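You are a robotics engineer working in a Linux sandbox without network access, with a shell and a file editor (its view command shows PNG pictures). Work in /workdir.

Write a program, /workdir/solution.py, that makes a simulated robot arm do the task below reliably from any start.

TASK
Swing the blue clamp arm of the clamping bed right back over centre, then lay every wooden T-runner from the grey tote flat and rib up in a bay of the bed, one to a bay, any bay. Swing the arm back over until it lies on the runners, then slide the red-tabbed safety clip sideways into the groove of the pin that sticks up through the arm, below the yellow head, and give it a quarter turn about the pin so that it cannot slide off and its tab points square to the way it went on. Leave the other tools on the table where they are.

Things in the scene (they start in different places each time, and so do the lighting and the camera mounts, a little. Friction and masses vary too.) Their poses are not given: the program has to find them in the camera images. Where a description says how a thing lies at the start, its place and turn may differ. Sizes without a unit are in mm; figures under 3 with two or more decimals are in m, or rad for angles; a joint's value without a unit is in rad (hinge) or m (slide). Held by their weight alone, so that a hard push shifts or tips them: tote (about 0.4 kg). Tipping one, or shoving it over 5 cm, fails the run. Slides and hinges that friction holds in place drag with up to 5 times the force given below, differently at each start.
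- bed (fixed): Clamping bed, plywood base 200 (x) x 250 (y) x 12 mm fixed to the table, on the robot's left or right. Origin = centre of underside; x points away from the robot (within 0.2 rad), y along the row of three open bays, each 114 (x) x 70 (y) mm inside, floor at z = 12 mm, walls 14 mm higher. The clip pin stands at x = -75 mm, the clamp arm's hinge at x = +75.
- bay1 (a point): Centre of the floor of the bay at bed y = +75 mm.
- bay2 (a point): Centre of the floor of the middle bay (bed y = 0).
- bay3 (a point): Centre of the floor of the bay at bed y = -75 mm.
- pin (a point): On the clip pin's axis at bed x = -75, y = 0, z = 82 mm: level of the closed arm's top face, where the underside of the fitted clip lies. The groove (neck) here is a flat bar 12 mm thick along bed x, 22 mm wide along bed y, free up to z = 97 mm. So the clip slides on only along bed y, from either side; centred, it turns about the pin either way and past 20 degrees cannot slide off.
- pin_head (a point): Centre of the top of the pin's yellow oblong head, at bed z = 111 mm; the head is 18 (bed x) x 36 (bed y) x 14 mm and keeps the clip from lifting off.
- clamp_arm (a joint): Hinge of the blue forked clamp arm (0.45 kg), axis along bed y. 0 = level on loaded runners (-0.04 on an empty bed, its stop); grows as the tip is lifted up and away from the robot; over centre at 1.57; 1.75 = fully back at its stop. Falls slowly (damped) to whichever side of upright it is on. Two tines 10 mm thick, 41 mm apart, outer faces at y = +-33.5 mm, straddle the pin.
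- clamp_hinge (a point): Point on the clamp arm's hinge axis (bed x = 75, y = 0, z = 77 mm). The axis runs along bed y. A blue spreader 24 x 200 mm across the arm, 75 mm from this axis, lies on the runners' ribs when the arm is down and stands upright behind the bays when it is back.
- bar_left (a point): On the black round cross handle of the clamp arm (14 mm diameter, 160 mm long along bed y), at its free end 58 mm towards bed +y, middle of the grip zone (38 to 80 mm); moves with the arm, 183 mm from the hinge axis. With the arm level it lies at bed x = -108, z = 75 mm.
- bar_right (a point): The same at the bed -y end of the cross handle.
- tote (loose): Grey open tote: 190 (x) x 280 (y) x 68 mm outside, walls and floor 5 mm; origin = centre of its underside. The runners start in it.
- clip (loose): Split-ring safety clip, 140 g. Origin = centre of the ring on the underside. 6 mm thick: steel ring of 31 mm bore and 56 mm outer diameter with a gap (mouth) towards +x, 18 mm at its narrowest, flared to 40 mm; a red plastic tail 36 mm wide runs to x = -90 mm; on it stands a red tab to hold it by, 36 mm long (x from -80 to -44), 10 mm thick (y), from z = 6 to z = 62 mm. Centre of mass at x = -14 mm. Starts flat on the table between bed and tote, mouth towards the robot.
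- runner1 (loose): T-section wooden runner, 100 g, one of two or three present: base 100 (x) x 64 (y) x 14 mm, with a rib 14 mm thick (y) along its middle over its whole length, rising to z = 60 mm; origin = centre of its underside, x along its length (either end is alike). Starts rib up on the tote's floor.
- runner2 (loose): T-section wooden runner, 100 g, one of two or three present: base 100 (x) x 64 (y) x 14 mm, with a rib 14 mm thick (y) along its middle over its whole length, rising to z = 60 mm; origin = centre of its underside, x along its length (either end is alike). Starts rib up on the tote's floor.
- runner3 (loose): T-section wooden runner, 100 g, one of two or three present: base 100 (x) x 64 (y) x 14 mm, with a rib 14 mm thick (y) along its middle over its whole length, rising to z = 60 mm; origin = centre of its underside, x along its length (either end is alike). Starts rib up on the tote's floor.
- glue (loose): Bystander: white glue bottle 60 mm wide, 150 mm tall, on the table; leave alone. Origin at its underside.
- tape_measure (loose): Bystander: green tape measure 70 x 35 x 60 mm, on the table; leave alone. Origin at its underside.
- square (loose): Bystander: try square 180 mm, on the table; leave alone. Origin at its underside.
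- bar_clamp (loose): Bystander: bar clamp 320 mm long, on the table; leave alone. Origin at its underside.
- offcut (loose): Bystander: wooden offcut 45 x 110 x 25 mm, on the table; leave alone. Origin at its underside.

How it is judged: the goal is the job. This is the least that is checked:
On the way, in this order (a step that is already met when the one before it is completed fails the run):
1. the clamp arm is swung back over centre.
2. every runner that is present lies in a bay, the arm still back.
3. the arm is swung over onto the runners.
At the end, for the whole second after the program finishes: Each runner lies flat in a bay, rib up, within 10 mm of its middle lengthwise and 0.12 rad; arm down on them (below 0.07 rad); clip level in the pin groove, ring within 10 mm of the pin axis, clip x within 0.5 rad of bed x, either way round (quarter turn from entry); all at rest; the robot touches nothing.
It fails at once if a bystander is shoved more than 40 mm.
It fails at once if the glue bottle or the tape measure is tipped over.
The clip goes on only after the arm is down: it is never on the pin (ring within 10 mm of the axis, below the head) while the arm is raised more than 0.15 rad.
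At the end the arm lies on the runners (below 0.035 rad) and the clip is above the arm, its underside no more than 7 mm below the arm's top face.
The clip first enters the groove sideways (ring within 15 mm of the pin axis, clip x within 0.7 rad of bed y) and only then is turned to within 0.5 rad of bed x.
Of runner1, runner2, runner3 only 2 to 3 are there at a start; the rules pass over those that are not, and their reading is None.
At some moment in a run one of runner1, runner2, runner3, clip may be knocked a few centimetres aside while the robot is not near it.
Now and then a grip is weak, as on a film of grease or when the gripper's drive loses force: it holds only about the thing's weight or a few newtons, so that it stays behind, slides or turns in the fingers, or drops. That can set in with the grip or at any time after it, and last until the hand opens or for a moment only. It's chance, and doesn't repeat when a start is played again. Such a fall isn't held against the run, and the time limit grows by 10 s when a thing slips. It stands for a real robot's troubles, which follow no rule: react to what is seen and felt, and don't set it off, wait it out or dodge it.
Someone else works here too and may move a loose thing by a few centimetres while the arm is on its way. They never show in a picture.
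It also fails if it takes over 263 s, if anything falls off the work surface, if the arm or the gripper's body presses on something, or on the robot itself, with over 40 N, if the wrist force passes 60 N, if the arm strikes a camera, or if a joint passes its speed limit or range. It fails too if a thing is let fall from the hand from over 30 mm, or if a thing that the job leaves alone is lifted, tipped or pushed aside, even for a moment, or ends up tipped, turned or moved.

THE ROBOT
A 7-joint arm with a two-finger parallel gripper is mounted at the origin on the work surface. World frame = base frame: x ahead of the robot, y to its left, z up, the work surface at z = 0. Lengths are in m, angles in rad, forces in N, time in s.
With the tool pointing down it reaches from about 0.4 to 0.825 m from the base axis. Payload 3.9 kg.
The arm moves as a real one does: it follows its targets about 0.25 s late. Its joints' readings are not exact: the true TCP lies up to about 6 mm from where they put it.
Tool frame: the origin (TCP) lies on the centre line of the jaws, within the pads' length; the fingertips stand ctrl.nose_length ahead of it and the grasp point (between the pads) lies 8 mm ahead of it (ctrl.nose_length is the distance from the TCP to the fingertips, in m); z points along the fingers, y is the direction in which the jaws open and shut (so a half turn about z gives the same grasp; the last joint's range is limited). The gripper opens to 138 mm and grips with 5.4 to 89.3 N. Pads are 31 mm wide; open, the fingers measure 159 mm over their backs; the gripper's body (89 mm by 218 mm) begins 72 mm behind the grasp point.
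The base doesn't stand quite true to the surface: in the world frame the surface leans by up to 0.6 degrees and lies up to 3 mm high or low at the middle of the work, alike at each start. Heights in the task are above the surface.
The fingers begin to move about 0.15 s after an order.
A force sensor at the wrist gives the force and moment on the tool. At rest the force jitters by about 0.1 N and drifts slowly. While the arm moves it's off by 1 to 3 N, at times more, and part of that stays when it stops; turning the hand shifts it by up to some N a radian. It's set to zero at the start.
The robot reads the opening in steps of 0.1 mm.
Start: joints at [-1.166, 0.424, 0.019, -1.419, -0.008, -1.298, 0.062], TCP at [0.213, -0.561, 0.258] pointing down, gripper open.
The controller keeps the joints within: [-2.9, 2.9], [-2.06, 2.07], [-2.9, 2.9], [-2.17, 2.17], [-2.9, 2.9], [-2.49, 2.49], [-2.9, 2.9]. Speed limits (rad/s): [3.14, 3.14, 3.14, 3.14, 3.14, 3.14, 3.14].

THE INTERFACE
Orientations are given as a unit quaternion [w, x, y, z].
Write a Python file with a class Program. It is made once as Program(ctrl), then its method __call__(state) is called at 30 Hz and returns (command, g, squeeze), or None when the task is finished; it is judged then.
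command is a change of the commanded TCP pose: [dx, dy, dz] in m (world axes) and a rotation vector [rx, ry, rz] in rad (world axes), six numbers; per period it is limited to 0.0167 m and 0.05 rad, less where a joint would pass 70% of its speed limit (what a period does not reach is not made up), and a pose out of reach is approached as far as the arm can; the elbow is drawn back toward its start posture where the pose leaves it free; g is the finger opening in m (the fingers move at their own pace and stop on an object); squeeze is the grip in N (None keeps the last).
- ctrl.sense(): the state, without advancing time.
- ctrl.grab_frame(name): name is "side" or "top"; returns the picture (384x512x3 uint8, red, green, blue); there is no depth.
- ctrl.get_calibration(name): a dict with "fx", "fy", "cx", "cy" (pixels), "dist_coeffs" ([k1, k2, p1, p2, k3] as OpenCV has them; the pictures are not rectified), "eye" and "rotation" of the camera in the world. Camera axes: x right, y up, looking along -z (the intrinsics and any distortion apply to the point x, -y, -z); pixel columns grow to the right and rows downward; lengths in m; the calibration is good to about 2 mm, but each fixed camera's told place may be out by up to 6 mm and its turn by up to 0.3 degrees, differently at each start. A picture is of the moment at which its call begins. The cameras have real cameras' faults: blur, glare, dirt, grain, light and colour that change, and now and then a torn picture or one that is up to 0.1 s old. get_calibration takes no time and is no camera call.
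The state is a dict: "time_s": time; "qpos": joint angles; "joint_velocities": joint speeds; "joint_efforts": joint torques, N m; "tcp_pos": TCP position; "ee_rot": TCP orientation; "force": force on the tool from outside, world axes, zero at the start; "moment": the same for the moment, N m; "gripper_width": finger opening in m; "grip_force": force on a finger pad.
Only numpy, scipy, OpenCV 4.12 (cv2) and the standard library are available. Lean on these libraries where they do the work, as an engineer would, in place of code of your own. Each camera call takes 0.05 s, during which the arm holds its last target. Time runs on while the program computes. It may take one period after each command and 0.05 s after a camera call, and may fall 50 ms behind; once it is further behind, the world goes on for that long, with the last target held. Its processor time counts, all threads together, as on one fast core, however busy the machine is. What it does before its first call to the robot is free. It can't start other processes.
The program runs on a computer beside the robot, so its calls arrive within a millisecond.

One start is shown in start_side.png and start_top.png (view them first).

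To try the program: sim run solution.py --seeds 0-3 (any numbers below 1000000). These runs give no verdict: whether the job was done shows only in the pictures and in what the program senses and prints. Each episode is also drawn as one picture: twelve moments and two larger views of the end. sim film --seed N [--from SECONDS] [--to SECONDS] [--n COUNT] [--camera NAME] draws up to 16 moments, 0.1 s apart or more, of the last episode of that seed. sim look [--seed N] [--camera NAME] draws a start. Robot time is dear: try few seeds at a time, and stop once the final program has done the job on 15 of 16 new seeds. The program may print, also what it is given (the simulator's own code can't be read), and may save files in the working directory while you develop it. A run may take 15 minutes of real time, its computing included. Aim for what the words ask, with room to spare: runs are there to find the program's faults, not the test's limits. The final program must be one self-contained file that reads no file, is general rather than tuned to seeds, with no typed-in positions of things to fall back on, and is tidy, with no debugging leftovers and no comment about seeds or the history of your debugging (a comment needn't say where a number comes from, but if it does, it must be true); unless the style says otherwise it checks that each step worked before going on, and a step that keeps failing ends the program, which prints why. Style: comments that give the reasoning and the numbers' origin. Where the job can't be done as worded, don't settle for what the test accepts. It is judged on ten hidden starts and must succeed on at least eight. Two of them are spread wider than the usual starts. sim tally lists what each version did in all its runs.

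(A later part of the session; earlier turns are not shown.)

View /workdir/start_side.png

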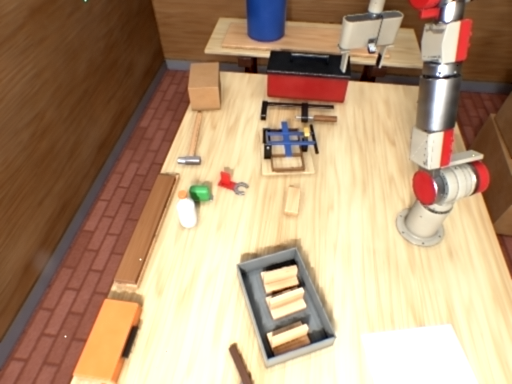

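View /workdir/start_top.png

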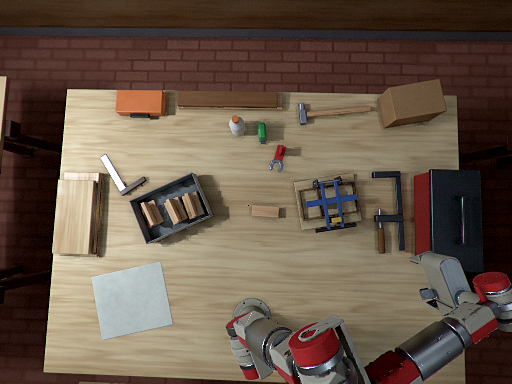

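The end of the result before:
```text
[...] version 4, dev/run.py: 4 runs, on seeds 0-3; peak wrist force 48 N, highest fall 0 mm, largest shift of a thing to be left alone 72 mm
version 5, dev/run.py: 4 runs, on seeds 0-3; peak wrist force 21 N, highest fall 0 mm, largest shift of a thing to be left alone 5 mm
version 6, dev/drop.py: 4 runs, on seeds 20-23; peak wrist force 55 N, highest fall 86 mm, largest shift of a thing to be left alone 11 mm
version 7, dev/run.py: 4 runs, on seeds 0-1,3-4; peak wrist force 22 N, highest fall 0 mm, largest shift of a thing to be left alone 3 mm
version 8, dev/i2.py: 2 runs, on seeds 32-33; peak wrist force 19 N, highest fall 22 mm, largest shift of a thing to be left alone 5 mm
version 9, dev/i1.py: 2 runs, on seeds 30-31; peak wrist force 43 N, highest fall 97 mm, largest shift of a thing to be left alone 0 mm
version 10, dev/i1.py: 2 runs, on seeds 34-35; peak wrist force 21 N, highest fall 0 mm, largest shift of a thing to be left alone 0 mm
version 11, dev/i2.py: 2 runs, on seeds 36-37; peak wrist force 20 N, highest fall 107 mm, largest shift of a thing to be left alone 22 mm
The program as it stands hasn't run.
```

```bash
cd /workdir && sed -n 620,930p solution.py
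```

```bash
cd /workdir && sed -n 930,1222p solution.py; sed -n 300,322p solution.py
```

```text
        self.holding = False
        yield from self.close(squeeze, thickness, slack)
        self.holding, self.weak, self.turn_back, self.gripped_at = True, False, turn_back, self.tip

    def open(self, width):
        self.holding, self.opening = False, width
        for _ in range(RATE):
            yield from self.step()
            if abs(self.width - width) < 2 * MM:
                return


# ------------------------------------------------------------------ the job
TRAVEL_Z = 0.2          # fingertips clear the glue bottle, the gripper's body the raised clamp arm
OVER_ARM_Z = 0.29       # fingertips clear the raised arm's handle, 264 mm up
CARRY_Z = 125 * MM      # a carried thing's underside clears the pin's head
GATE = 0.23             # half the spreader (100 mm) and half the gripper's body (109 mm), with room
DEPTH = 28 * MM         # how far the fingertips go down a rib or tab: past the grasp point by 17 mm


def reach_margin(points):
    radii = np.hypot(*np.asarray(points)[:, :2].T)
    return min(radii.min() - 0.4, 0.825 - radii.max())


def handle(side, angle):
    """Where, in the bed frame, the fingertips go to hold one end of the cross handle."""
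    return swung(np.array([-108, side * 62, 75]) * MM, angle) - 14 * MM * UP


class Program:
    def __init__(self, ctrl):
        self.ctrl = ctrl
        # Blur in pixels, judged from the pictures.
        self.cameras = {"top": Camera(ctrl.get_calibration("top"), 0.6),
                        "side": Camera(ctrl.get_calibration("side"), 1.2)}
        self.hand = Hand(ctrl)
        self.home = self.hand.target, self.hand.yaw
        self.raised = False     # the clamp arm is back, or may be
        self.arm_known = True
        self.loaded = set()     # bays in which a runner has been felt
        self.total = 2          # there are two runners, or three if so many have been seen
        self.origin = None      # (underside, yaw) of the carried thing where it last stood level
        self.carried = None     # the Part in the hand
        self.hang = 0.0         # from the fingertips down to the carried thing's underside
        self.lost = None        # where the hand was when something fell from it
        self.tried = []         # where that thing has since been felt for in vain
        self.job = self.run()

    def __call__(self, state):
        self.hand.state = state
        try:
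            return next(self.job), self.hand.opening, self.hand.squeeze
        except StopIteration:
            return None
        except Failed as reason:
            self.note(f"STOPPED: {reason}")
            return None

    def note(self, text):
        print(f"{self.hand.state['time_s']:6.1f} s  {text}")

    def run(self):
        yield from self.survey()
        yield from self.attempt("locate the pin", self.feel_pin)
        for _ in range(2):
            yield from self.attempt("swing the arm back", self.swing_back)
            # Runners are there already only if the arm would not come down on them: find the one at fault.
            for bay in sorted(self.loaded):
                if self.lost is None:
                    yield from self.stand_over_bed()
                    yield from self.check_bay(bay)
            while (yield from self.attempt("load a runner", self.load_runner, tries=6)):
                pass
            if (yield from self.attempt("swing the arm down", self.swing_down)):
                break
        else:
            raise Failed("the arm does not come down level on the runners")
        yield from self.attempt("fit the clip", self.fit_clip, tries=6)
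        self.note("done")

    def attempt(self, what, action, tries=4):
        for _ in range(tries):
            try:
                return (yield from action())
            except Failed as reason:
                self.note(f"trying to {what}: {reason}")
                yield from self.recover()
        raise Failed(f"could not {what} in {tries} tries")

    def recover(self):
        """Empty the hand without letting anything fall, and lift it clear."""
        hand = self.hand
        if hand.holding and self.carried:
            try:
                yield from self.put_back()
            except Failed as reason:
                self.note(f"putting it back: {reason}")
        if self.carried:
            # Lost this near to where it stood, it has stayed behind or dropped back upright.
            away = hand.tip - self.origin[0] - self.hang * UP
            if np.linalg.norm(away[:2]) > 25 * MM or away[2] > 70 * MM:
                self.lose(hand.tip)
            self.carried = None
        if hand.width > 4 * MM and not hand.opening:
            yield from hand.relax()
            yield from hand.open(hand.width + 16 * MM)
        yield from hand.rise(TRAVEL_Z if self.arm_known else OVER_ARM_Z)

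    def lose(self, place):
        self.lost, self.tried = place, []

    # -------------------------------------------------------------- seeing
    def look(self, name="top"):
        """The median of three frames is rid of a torn one and has less grain."""
        return View(self.cameras[name], np.median([self.ctrl.grab_frame(name) for _ in range(3)], axis=0))

    def look_both(self):
        return self.look("top"), self.look("side")

    def survey(self):
        hand = self.hand
        self.first_views = self.later_views = top, side = self.look_both()
        self.seen_bed = find_bed(top)
        self.bed = self.seen_bed.copy()
        self.side = max((-1, 1), key=lambda s: reach_margin(to_world(self.bed, [handle(s, 0), handle(s, ARM_BACK)])))
        hand.opening = 0.0
        yield from hand.move(*self.route(to_world(self.bed, PIN * [1, 1, 0]) + TRAVEL_Z * UP, self.bed[3], TRAVEL_Z))
        # The arm comes to rest while the other things are looked for.
        self.tote = find_tote(top, self.seen_bed)
        self.clip = find_clip(top, (self.seen_bed + self.tote) / 2, 0.3)
        # Make the side camera agree with the top one about where the bed is.
        side.camera.eye += (self.seen_bed - fit(side, bed_model, fit(side, bed_model, self.seen_bed)))[:3]
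        yield from hand.wait(0.8)
        hand.adopt()

    def corrected(self, point):
        """A point seen by the cameras, put right by the error that touch showed at the bed."""
        return point + (self.bed - self.seen_bed)[:3]

    def look_for_fallen(self, part, views):
        def floors(places, rng):
            # The tote's floor or its rim and the ribs in it; the bed's base, its walls, its ribs or its arm.
            in_tote = rng.choice((5, 66), len(places)) * within(self.tote, places, TOTE_INSIDE + 5 * MM)
            on_bed = rng.choice((12, 26) if part is RUNNER else (12, 26, 72, 82), len(places))
            return np.where(within(self.seen_bed, places, (0.11, 0.135)), on_bed, in_tote) * MM

        centre = self.lost - (self.bed - self.seen_bed)[:3]
        pose = find_fallen(part, views, (self.first_views, self.later_views), centre, floors, self.tried)
        self.note(f"it seems to lie at {(pose[:3] / MM).round()} mm, leaning {np.hypot(*pose[4:]):.2f} rad")
        return pose

    # -------------------------------------------------------------- getting about
    def route(self, position, yaw, height):
        """Stops for going up, across and down.

        The raised clamp arm stands just behind the bays, so the hand enters and leaves the bed along the row
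        of bays and square to it, through a gate at which its body is clear of the spreader's end.
        """
        hand = self.hand
        height = max(height, position[2])
        stops = [(np.r_[hand.target[:2], max(height, hand.target[2])], hand.yaw)]
        ends = to_local(self.bed, [hand.target, position])[:, 1]
        if self.raised and np.abs(ends).min() < GATE - 20 * MM < np.abs(ends).max():
            gate = to_world(self.bed, [-15 * MM, np.sign(ends[np.abs(ends).argmax()]) * GATE, 0])
            stops.append((np.r_[gate[:2], height], self.bed[3]))
        stops.append((np.r_[position[:2], height], yaw))
        # A leg that would cut inside the arm's reach bends round the base.
        for i, ((a, yaw_a), (b, yaw_b)) in enumerate(itertools.pairwise(stops)):
            line = np.linspace(a, b, 21)
            radii = np.hypot(line[:, 0], line[:, 1])
            k = radii.argmin()
            if radii[k] < 0.37 and 2 < k < 18:
                stops.insert(i + 1, (line[k] * [0.42 / radii[k], 0.42 / radii[k], 1], yaw_a + (yaw_b - yaw_a) * k / 20))
                break
        return stops + [(position, yaw)]

    def travel(self, position, yaw, height=TRAVEL_Z):
        hand = self.hand
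        yield from hand.move(*self.route(position, yaw, height))
        yield from hand.settle()
        if np.linalg.norm(hand.tip - hand.target) > 4 * MM:
            # The controller has dropped part of a command, at the edge of its reach.
            hand.adopt()
            yield from hand.move((position, yaw))
            yield from hand.settle()

    def carry(self, underside, yaw):
        """Take the thing in the hand somewhere; if the grip goes weak, stand it back down and grip again."""
        hand, part = self.hand, self.carried
        for _ in range(3):
            try:
                return (yield from self.travel(underside + self.hang * UP, yaw, self.bed[2] + CARRY_Z + self.hang))
            except WeakGrip as reason:
                self.note(f"{reason}: gripping again")
            yield from self.put_back()
            yield from hand.move((self.origin[0] + self.hang * UP, hand.yaw))
            yield from hand.settle(2 * MM)
            yield from hand.grip(FIRM, part.thickness, part.turn_back)
            self.carried, self.hang = part, hand.tip[2] - self.origin[0][2]
        raise Failed("the grip keeps going weak")

    def stand_over_bed(self):
        """From here the robot hides neither the tote nor the clip from the top camera."""
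        place = to_world(self.bed, [-30 * MM, 0, 0])
        yield from self.travel(np.r_[place[:2], max(TRAVEL_Z, self.hand.target[2])], self.bed[3])

    def park(self):
        """In its start pose the robot hides nothing from either camera."""
        yield from self.travel(*self.home, max(TRAVEL_Z, self.hand.target[2]))

    def touch(self, top, yaw, above, below, height=TRAVEL_Z):
        """Bring the shut fingertips down on a point; return the height at which they meet something, or None."""
        hand = self.hand
        if hand.opening and hand.target[2] < height:
            # Open fingers may still straddle something.
            yield from hand.rise(height)
            yield from hand.settle(4 * MM)
        hand.opening = 0.0
        yield from self.travel(top + above * UP, yaw, height)
        met = yield from hand.lower(top[2] - below, speed=0.014 if above < 30 * MM else 0.022)
        if met is not None:
            yield from hand.back_off()
        return met

    # -------------------------------------------------------------- the bed and its arm
    @property
    def across(self):
        """Tool yaw with the jaws along bed x; of the two, the one nearer the middle of the wrist's range."""
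        return self.bed[3] + np.sign(self.bed[1]) * np.pi / 2

    def feel_pin(self):
        """Correct the bed's height, y and x in turn on the pin's head."""
        hand = self.hand
        top = yield from self.touch(to_world(self.bed, PIN_HEAD), self.bed[3], 17 * MM, 17 * MM)
        if top is None:
            raise Failed("its head is not under the fingers")
        self.bed[2] = top - PIN_HEAD[2]
        for yaw, size in ((self.bed[3], 36 * MM), (self.across, 18 * MM)):
            head = to_world(self.bed, PIN_HEAD)
            yield from hand.rise(head[2] + 10 * MM)
            hand.opening = size + 48 * MM
            yield from hand.move((hand.target, yaw))
            yield from hand.settle(2.5 * MM)
            if (yield from hand.lower(head[2] - 10 * MM, speed=0.02, threshold=5)) is not None:
                raise Failed("a finger came down on its head")
            # The arm yields sideways, so jaws that shut on the fixed head draw it to the middle.
            jaw = rot_z(yaw)[:, 1]
            yield from hand.close(10.0, size)
            for _ in range(12):
                yield from hand.step(hand.target + 0.3 * jaw * ((hand.tip - hand.target) @ jaw))
            self.bed[:3] += jaw * ((hand.tip - head) @ jaw)
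            yield from hand.open(size + 30 * MM)
        self.note(f"bed at {self.bed.round(3)}, {((self.bed - self.seen_bed)[:3] / MM).round(1)} mm from where it was seen")

    def watch_arm(self):
        """After a slip the arm sinks slowly to one side or the other: see which."""
        yield from self.park()
        for _ in range(20):
            angle = arm_angle(self.look_both(), self.seen_bed)
            if not 0.15 < angle < 1.66:
                self.raised, self.arm_known = angle > 1, True
                return
            yield from self.hand.wait(0.7)
        raise Failed(f"the clamp arm stays at {angle:.2f} rad")

    def swing(self, start, end):
        """Take the handle and lead it round. The tool stays upright; the round bar turns between the pads."""
        hand = self.hand
        grip = to_world(self.bed, handle(self.side, start))
        hand.opening = 50 * MM
        height = OVER_ARM_Z if self.raised else PIN_HEAD[2] + 25 * MM
        yield from self.travel(grip + 32 * MM * UP, self.across, self.bed[2] + height)
        if (yield from hand.lower(grip[2], speed=0.025, threshold=5)) is not None:
            raise Failed("a finger came down on the handle")
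        self.raised, self.arm_known = True, False
        yield from hand.grip(25.0, 14 * MM)
        seconds = abs(end - start) / 0.35

        def path(time):
            return to_world(self.bed, handle(self.side, start + ease(time / seconds) * (end - start))), None

        yield from hand.follow(path, seconds + LAG, limit=35.0)
        yield from hand.relax()

    def swing_back(self):
        hand = self.hand
        if not self.arm_known:
            yield from self.watch_arm()
        if not self.raised:
            # Let go just short of the stop, well past centre.
            yield from self.swing(0.0 if self.loaded else ARM_EMPTY, ARM_BACK - 0.025)
            if hand.weak:
                raise Failed("the grip went weak, so the arm may not have followed")
            yield from hand.open(50 * MM)
            yield from hand.rise(self.bed[2] + OVER_ARM_Z)
            self.arm_known = True
        self.note("arm back")

    def swing_down(self):
        """Lay the arm on the runners; return whether it lies level."""
        hand = self.hand
        if not self.arm_known:
            yield from self.watch_arm()
        height = TRAVEL_Z
        if self.raised:
            # A runner that rides on a bay's wall would stop the arm at up to 0.2 rad: feel for it from there.
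            yield from self.swing(ARM_BACK, 0.22)
            yield from hand.probe(to_world(self.bed, handle(self.side, -0.07)), speed=0.02, threshold=5)
            if hand.weak:
                raise Failed("the grip went weak, so the arm may not have followed")
```

```text
                raise Failed("the grip went weak, so the arm may not have followed")
            yield from hand.relax()
            yield from hand.open(50 * MM)
            self.raised, self.arm_known, height = False, True, hand.tip[2] + 38 * MM
        top = to_world(self.bed, handle(self.side, 0.0)) + 21 * MM * UP
        met = yield from self.touch(top, self.across, min(height - top[2], 50 * MM), 10 * MM, height)
        if met is None:
            self.arm_known = False
            raise Failed("the handle is not under the fingers")
        angle = (met - top[2]) / 0.183
        self.note(f"arm down, at {angle:.3f} rad")
        return angle < 0.035

    # -------------------------------------------------------------- picking up and putting back
    def finger_places(self, part, pose):
        """How far to either side of the plate the fingers go down: midway to a tote wall, if one is close."""
        places = []
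        for side in (-1, 1):
            room = np.arange(part.half_width - 6 * MM, part.half_width + 23 * MM, MM)
            pads = to_world(pose[:4], [[(part.top[0] + x, side * r, 0) for x in (-0.016, 0.016)] for r in room])
            wall = (within(self.tote, pads, TOTE_INSIDE + 5 * MM) & ~within(self.tote, pads, TOTE_INSIDE)).any(1)
            places.append(side * (part.thickness / 2 + max(room[wall].min(initial=room[-1]), part.half_width)) / 2)
        return places

    def pick(self, part, pose, lift=15 * MM):
        """Feel for the top of the rib or tab, which proves it is still there and gives its height; then grip it."""
        hand = self.hand
        top = self.corrected(to_world(pose, part.top))
        yaw = self.bed[3] + wrap(pose[3] - self.bed[3], np.pi)
        if self.lost is None:
            # The table's lean and the joints' errors put tops up to 6 mm from where the bed's height says.
            height = yield from self.touch(top, yaw, 18 * MM, 13 * MM)
            right, left = self.finger_places(part, pose)
        else:
            # Wood on wood is seen less surely: feel from higher up, and to either side as well.
            for aside in (0.0, 26 * MM, -26 * MM):
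                clear = top[2] + 35 * MM if aside else TRAVEL_Z
                height = yield from self.touch(top + aside * rot_z(yaw)[:, 1], yaw, 35 * MM, 22 * MM, clear)
                if height is not None:
                    break
            right, left = 1.2 * np.array(self.finger_places(part, pose))
        if height is None:
            self.tried.append(pose)
            raise Failed("it is not where it was seen")
        hand.opening = left - right - FINGER
        yield from hand.shift((left + right) / 2 * rot_z(pose[3])[:, 1])
        yield from hand.settle(2 * MM)
        if self.lost is None:
            # Should it fall, these pictures show the bed as it was before.
            self.later_views = self.look_both()
        if (yield from hand.lower(height - DEPTH, speed=0.025, threshold=5)) is not None:
            self.tried.append(pose)
            raise Failed("a finger came down on something")
        hang = part.top[2] - (height - hand.tip[2])
        if self.lost is None:
            yield from hand.grip(FIRM, part.thickness, part.turn_back)
            self.carried, self.hang, self.origin = part, hang, (hand.tip - hang * UP, yaw)
        else:
            # A firm grip would lever a leaning thing against what it leans on.
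            yield from hand.grip(12.0, part.thickness, slack=8 * MM)
            self.carried, self.hang, self.lost = part, hang, None
            yield from hand.rise(hand.target[2] + lift)
            yield from hand.grip(FIRM, part.thickness)

    def put_back(self):
        """Stand the carried thing where it last stood level, and let go."""
        hand = self.hand
        hand.turn_back = 0.0
        underside, yaw = self.origin
        level = underside[2] + self.hang
        yield from hand.wait(2 * LAG)
        if np.linalg.norm((hand.tip - underside)[:2]) > 15 * MM:
            # Turned in the fingers, the clip's ring can hang 50 mm lower.
            yield from self.carry(underside + 55 * MM * UP, yaw)
        else:
            yield from hand.move((np.r_[underside[:2], hand.target[2]], yaw))
        met = yield from hand.lower(level - 3 * MM, speed=0.025)
        if met is not None and met > level + 4 * MM:
            # In a light grip the floor presses it level again.
            hand.squeeze = LIGHT
            yield from hand.wait(0.3)
            yield from hand.lower(level, threshold=6)
        yield from hand.relax()
        yield from hand.open(hand.width + 16 * MM)
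        self.carried = None

    # -------------------------------------------------------------- runners
    @property
    def free_bays(self):
        return set(range(len(BAYS))) - self.loaded

    def load_runner(self):
        """Bring one more runner into a bay; return False when there is none left."""
        if self.lost is not None and (yield from self.retrieve_runner()):
            return True
        if not self.free_bays:
            return False
        yield from self.stand_over_bed()
        view = self.look()
        self.tote = fit(view, tote_model, self.tote)
        runners = find_runners(view, self.tote)
        self.total = min(max(self.total, len(runners) + len(self.loaded)), len(BAYS))
        if len(self.loaded) == self.total:
            return False
        if not runners:
            self.lose(self.corrected(self.tote[:3]))
            raise Failed("a runner is missing")
        # The clearest one, unless the hand has just failed there.
        runner = min(runners, key=lambda r: sum(np.linalg.norm(r[:2] - p[:2]) < 12 * MM for p in self.tried))
        yield from self.pick(RUNNER, runner)
        yield from self.seat_runner()
        return True

    def retrieve_runner(self):
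        """Deal with a fallen runner; return True if it is now in a bay, False if it is in the tote."""
        yield from self.park()
        views = self.look_both()
        self.tote = fit(views[0], tote_model, self.tote)
        pose = self.look_for_fallen(RUNNER, views)
        perched = pose[2] > 40 * MM and not self.tried
        if not perched and len(find_runners(views[0], self.tote)) + len(self.loaded) >= self.total:
            self.lost = None
            return False
        for bay in self.free_bays:
            if np.linalg.norm((to_local(self.seen_bed, pose[:3]) - BAYS[bay])[:2]) < 18 * MM:
                yield from self.check_bay(bay)
                if bay in self.loaded:
                    return True
        yield from self.pick(RUNNER, pose)
        if abs(pose[4]) > 0.15:
            # The jaws set a sideways lean right, but not a lengthwise one.
            yield from self.put_back()
            return False
        yield from self.seat_runner()
        return True

    def seat_runner(self):
        hand = self.hand
        # The bay furthest from the tote first: no runner is carried over another.
        bay = max(self.free_bays, key=lambda b: BAYS[b, 1] * np.sign(self.bed[1]))
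        floor = to_world(self.bed, BAYS[bay])
        yield from self.carry(np.r_[floor[:2], self.bed[2] + CARRY_Z], self.bed[3])
        seat, last_step = floor[2] + self.hang, 0.0
        for tries in itertools.count(1):
            # A runner that was moved just before the grasp sits off centre in the hand and can meet the pin or
            # a hinge bracket, so the whole way down is guarded.
            height = None
            if hand.target[2] > seat + 30 * MM:
                height = yield from hand.lower(seat + 22 * MM, speed=0.035, threshold=4)
            if height is None:
                height = yield from hand.lower(seat - 6 * MM)
            # The walls are 14 mm high. No contact at all means that the rib slid up in a weak grip.
            if height is None or height < seat + 9 * MM:
                break
            x, y, _ = hand.contact_point(self.hang) @ rot_z(self.bed[3])
            self.note(f"the runner rests {(height - seat) / MM:.0f} mm high, at x {x / MM:.0f}, y {y / MM:.0f} mm")
            at_end = abs(x) > 30 * MM
            if height > seat + 30 * MM and not at_end:
                self.lose(floor)
                raise Failed("something lies in the bay")
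            if tries == 7:
                raise Failed("it does not go into the bay")
            # Step away from the contact, by less than the bay's play. Sideways the jaws and the pin have placed
            # the runner well, so the ends are suspected first, until steps that way overshoot or do not help.
            overshot = x * last_step > 0
            if at_end and not overshot and tries <= 4:
                step = np.array([-np.sign(x) * 9 * MM, 0, 0])
            else:
                step = np.array([-last_step / 2 * overshot, -np.sign(y) * 2.5 * MM, 0])
            last_step = step[0]
            yield from hand.back_off()
            yield from hand.shift(rot_z(self.bed[3]) @ step)
            yield from hand.settle(MM)
        yield from hand.relax()
        yield from hand.open(36 * MM)
        self.carried = None
        yield from self.check_bay(bay, hand.tip[2] + DEPTH + 12 * MM)

    def check_bay(self, bay, height=TRAVEL_Z):
        """Feel the rib, coming in at a height: its top is 60 mm over the floor, 7 mm more with one edge on a wall."""
        top = to_world(self.bed, BAYS[bay] + RUNNER.top)
        self.loaded.discard(bay)
        self.lost = top
        met = yield from self.touch(top, self.bed[3], min(height - top[2], 40 * MM), 6 * MM, height)
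        self.note(f"bay {bay + 1}: " + ("nothing felt" if met is None else f"rib {(met - top[2]) / MM:+.1f} mm"))
        if met is not None and abs(met - top[2]) < 4.5 * MM:
            self.loaded.add(bay)
            self.lost, self.tried = None, []

    # -------------------------------------------------------------- the clip
    def fit_clip(self):
        hand = self.hand
        on_pin = False
        if self.lost is not None:
            yield from self.park()
            pose = self.look_for_fallen(CLIP, self.look_both())
            on_pin = np.linalg.norm(to_local(self.seen_bed, pose[:3]) - PIN) < 18 * MM
            if on_pin:
                yield from self.pick(CLIP, pose, lift=0.0)
            elif pose[2] < 4 * MM and np.abs(pose[4:]).max() < 0.06:
                self.clip, self.lost = pose[:4], None
            else:
                # It will lean in the fingers: stand it on the table and take it afresh.
                yield from self.pick(CLIP, pose)
                yield from self.put_back()
        if not on_pin:
            yield from self.stand_over_bed()
            self.clip = pose = find_clip(self.look(), self.clip, 0.12)
            yield from self.pick(CLIP, pose)
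        # The tab's bearing from the ring, less the tool's yaw: 0 or pi.
        flip = np.pi * (np.cos(pose[3] - hand.yaw) > 0)
        if on_pin:
            lever = -CLIP.top[0]
        else:
            # Enter from the side it is brought from, unless that is too close to the robot's base.
            side = -np.sign(self.bed[1])
            if reach_margin(to_world(self.bed, [PIN + [0, side * 0.11, 0]])) < 0:
                side = -side
            lever = yield from self.slide_clip(self.bed[3] + wrap(side * np.pi / 2 - flip), flip)
        yield from self.turn_clip(lever, flip)
        yield from self.park()
        self.check_clip(flip)

    def tab_place(self, yaw, flip, radius, z):
        """The fingertips' place, at a radius from the pin, with the clip pointing at it."""
        return np.r_[to_world(self.bed, PIN)[:2] + radius * rot_z(yaw + flip)[:2, 0], z]

    def slide_clip(self, yaw, flip):
        """Slide the clip sideways onto the pin's neck; return the distance from the grip to the ring's centre."""
        hand = self.hand
        lever = -CLIP.top[0]
        # With the ring 42 mm from the pin, the tips of its mouth are over the near tine and 11 mm short of the head.
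        start = lever + 42 * MM
        yield from self.carry(self.tab_place(yaw, flip, start, self.bed[2] + CARRY_Z), yaw)
        level = self.bed[2] + PIN[2] + self.hang
        height = yield from hand.lower(level + 12 * MM, speed=0.025)
        if height is None:
            height = yield from hand.lower(level - 5 * MM, speed=0.01, threshold=2)
        if height is None or height > level + 5 * MM:
            raise Failed("it does not come down level on the arm: it sits askew in the fingers")
        hand.turn_back = 0.0
        self.note(f"clip on the tine {(height - level) / MM:+.1f} mm")
        # The 6 mm clip has 15 mm of groove: 4 mm up is about the middle.
        z = height + 4 * MM
        yield from hand.back_off()
        for radius, goal in ((start, lever - 16 * MM), (lever - 10 * MM, lever - 26 * MM)):
            yield from hand.move((self.tab_place(yaw, flip, radius, z), yaw))
            yield from hand.settle(MM)
            met = yield from hand.probe(self.tab_place(yaw, flip, goal, z), speed=0.012)
            if met is not None:
                # The 31 mm bore meets the corners of the 12 x 22 mm neck 3.3 mm past centre.
                felt = np.linalg.norm((met - to_world(self.bed, PIN))[:2]) + 3.3 * MM
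                self.note(f"ring against the neck, {felt / MM:.1f} mm from the grip")
                if felt < lever + 15 * MM:
                    return felt
                break
            # Nothing was felt, so the tab slid in a weak grip. The ring lies over both tines: grip afresh.
            yield from hand.lower(height - MM, speed=0.008, threshold=2)
            yield from hand.open(26 * MM)
            yield from hand.grip(FIRM, CLIP.thickness)
            yield from hand.back_off()
        yield from hand.move((self.tab_place(yaw, flip, start + 15 * MM, z), yaw), limit=25.0)
        raise Failed("the ring did not seat on the pin's neck")

    def turn_clip(self, lever, flip):
        """Turn the clip about the pin until the tool, and so the tab, is in line with bed x; set it down."""
        hand = self.hand
        start, z = hand.yaw, self.bed[2] + PIN[2] + self.hang + 4 * MM
        # From here on the clip stays on the pin whatever happens.
        self.carried, hand.turn_back = None, 0.0
        self.lose(to_world(self.bed, PIN))

        def path(time):
            yaw = start + ease(time / 4) * (self.bed[3] - start)
            return self.tab_place(yaw, flip, lever, z), yaw

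        yield from hand.move(path(0))
        yield from hand.settle(MM)
        yield from hand.follow(path, 4.0, limit=25.0)
        yield from hand.settle(MM)
        yield from hand.lower(z - 8 * MM, speed=0.008, threshold=2)
        yield from hand.relax()
        yield from hand.open(44 * MM)

    def check_clip(self, flip):
        """The red tail must show in the top picture where a locked clip has it."""
        view = self.look()
        locked = np.r_[to_world(self.seen_bed, PIN), self.seen_bed[3] + flip + np.pi]
        tail = to_world(locked, level_grid(np.linspace(-84, -36, 9) * MM, np.linspace(-12, 12, 5) * MM, 6 * MM))
        share = np.mean(view.sample(view.over_table(view.hue), tail) > 0.15)
        self.note(f"{share:.0%} of the locked clip's tail shows red")
        if share < 0.7:
            raise Failed("it is not seen locked on the pin")
        origin, slope = frame[:, :1], (frame[:, 1:] - frame[:, :1]) / 0.03
        pixels, along = origin + self.points @ slope, self.tangents @ slope
        # The directions' edge images are stacked one below the other for a single look-up.
        direction = np.rint(np.arctan2(along[..., 1], along[..., 0]) * (DIRECTIONS / np.pi)) % DIRECTIONS
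        pixels[..., 1] = np.clip(pixels[..., 1], 0, edges.shape[1] - 1) + direction * edges.shape[1]
        strength = cv2.remap(edges.reshape(-1, edges.shape[2]), pixels, None, cv2.INTER_LINEAR)
        weight = visible * np.hypot(along[..., 0], along[..., 1])
        inside, around = (cv2.remap(colour, origin + p @ slope, None, cv2.INTER_LINEAR).mean(1)
                          for p in (self.inside, self.around))
        return (strength * weight).sum(1) / weight.sum(1), np.maximum(inside - around, 0)


RUNNER_OUTLINE = Outline(RUNNER_BASE, RUNNER_RIB)
CLIP_OUTLINE = Outline(CLIP_TAIL, CLIP_TAB, [(28 * MM, 10), (15.5 * MM, 6)])


def find_bed(view):
    """The blue spreader and tines form a cross that nothing else on the table resembles."""
    cell, yaws = 4 * MM, np.arange(-0.48, 0.49, 0.06)
    xs, ys = workspace(cell)
    cross = [((-12, 12), (-100, 100), 2), ((-100, 70), (20, 34), 1), ((-100, 70), (-34, -20), 1)]
    cross += [(u, v, -1) for u in ((-50, -18), (18, 50)) for v in ((-100, -40), (40, 100))]
    score = scores(-view.plan(view.warmth, xs, ys, 0.08), cross, yaws, cell)
```

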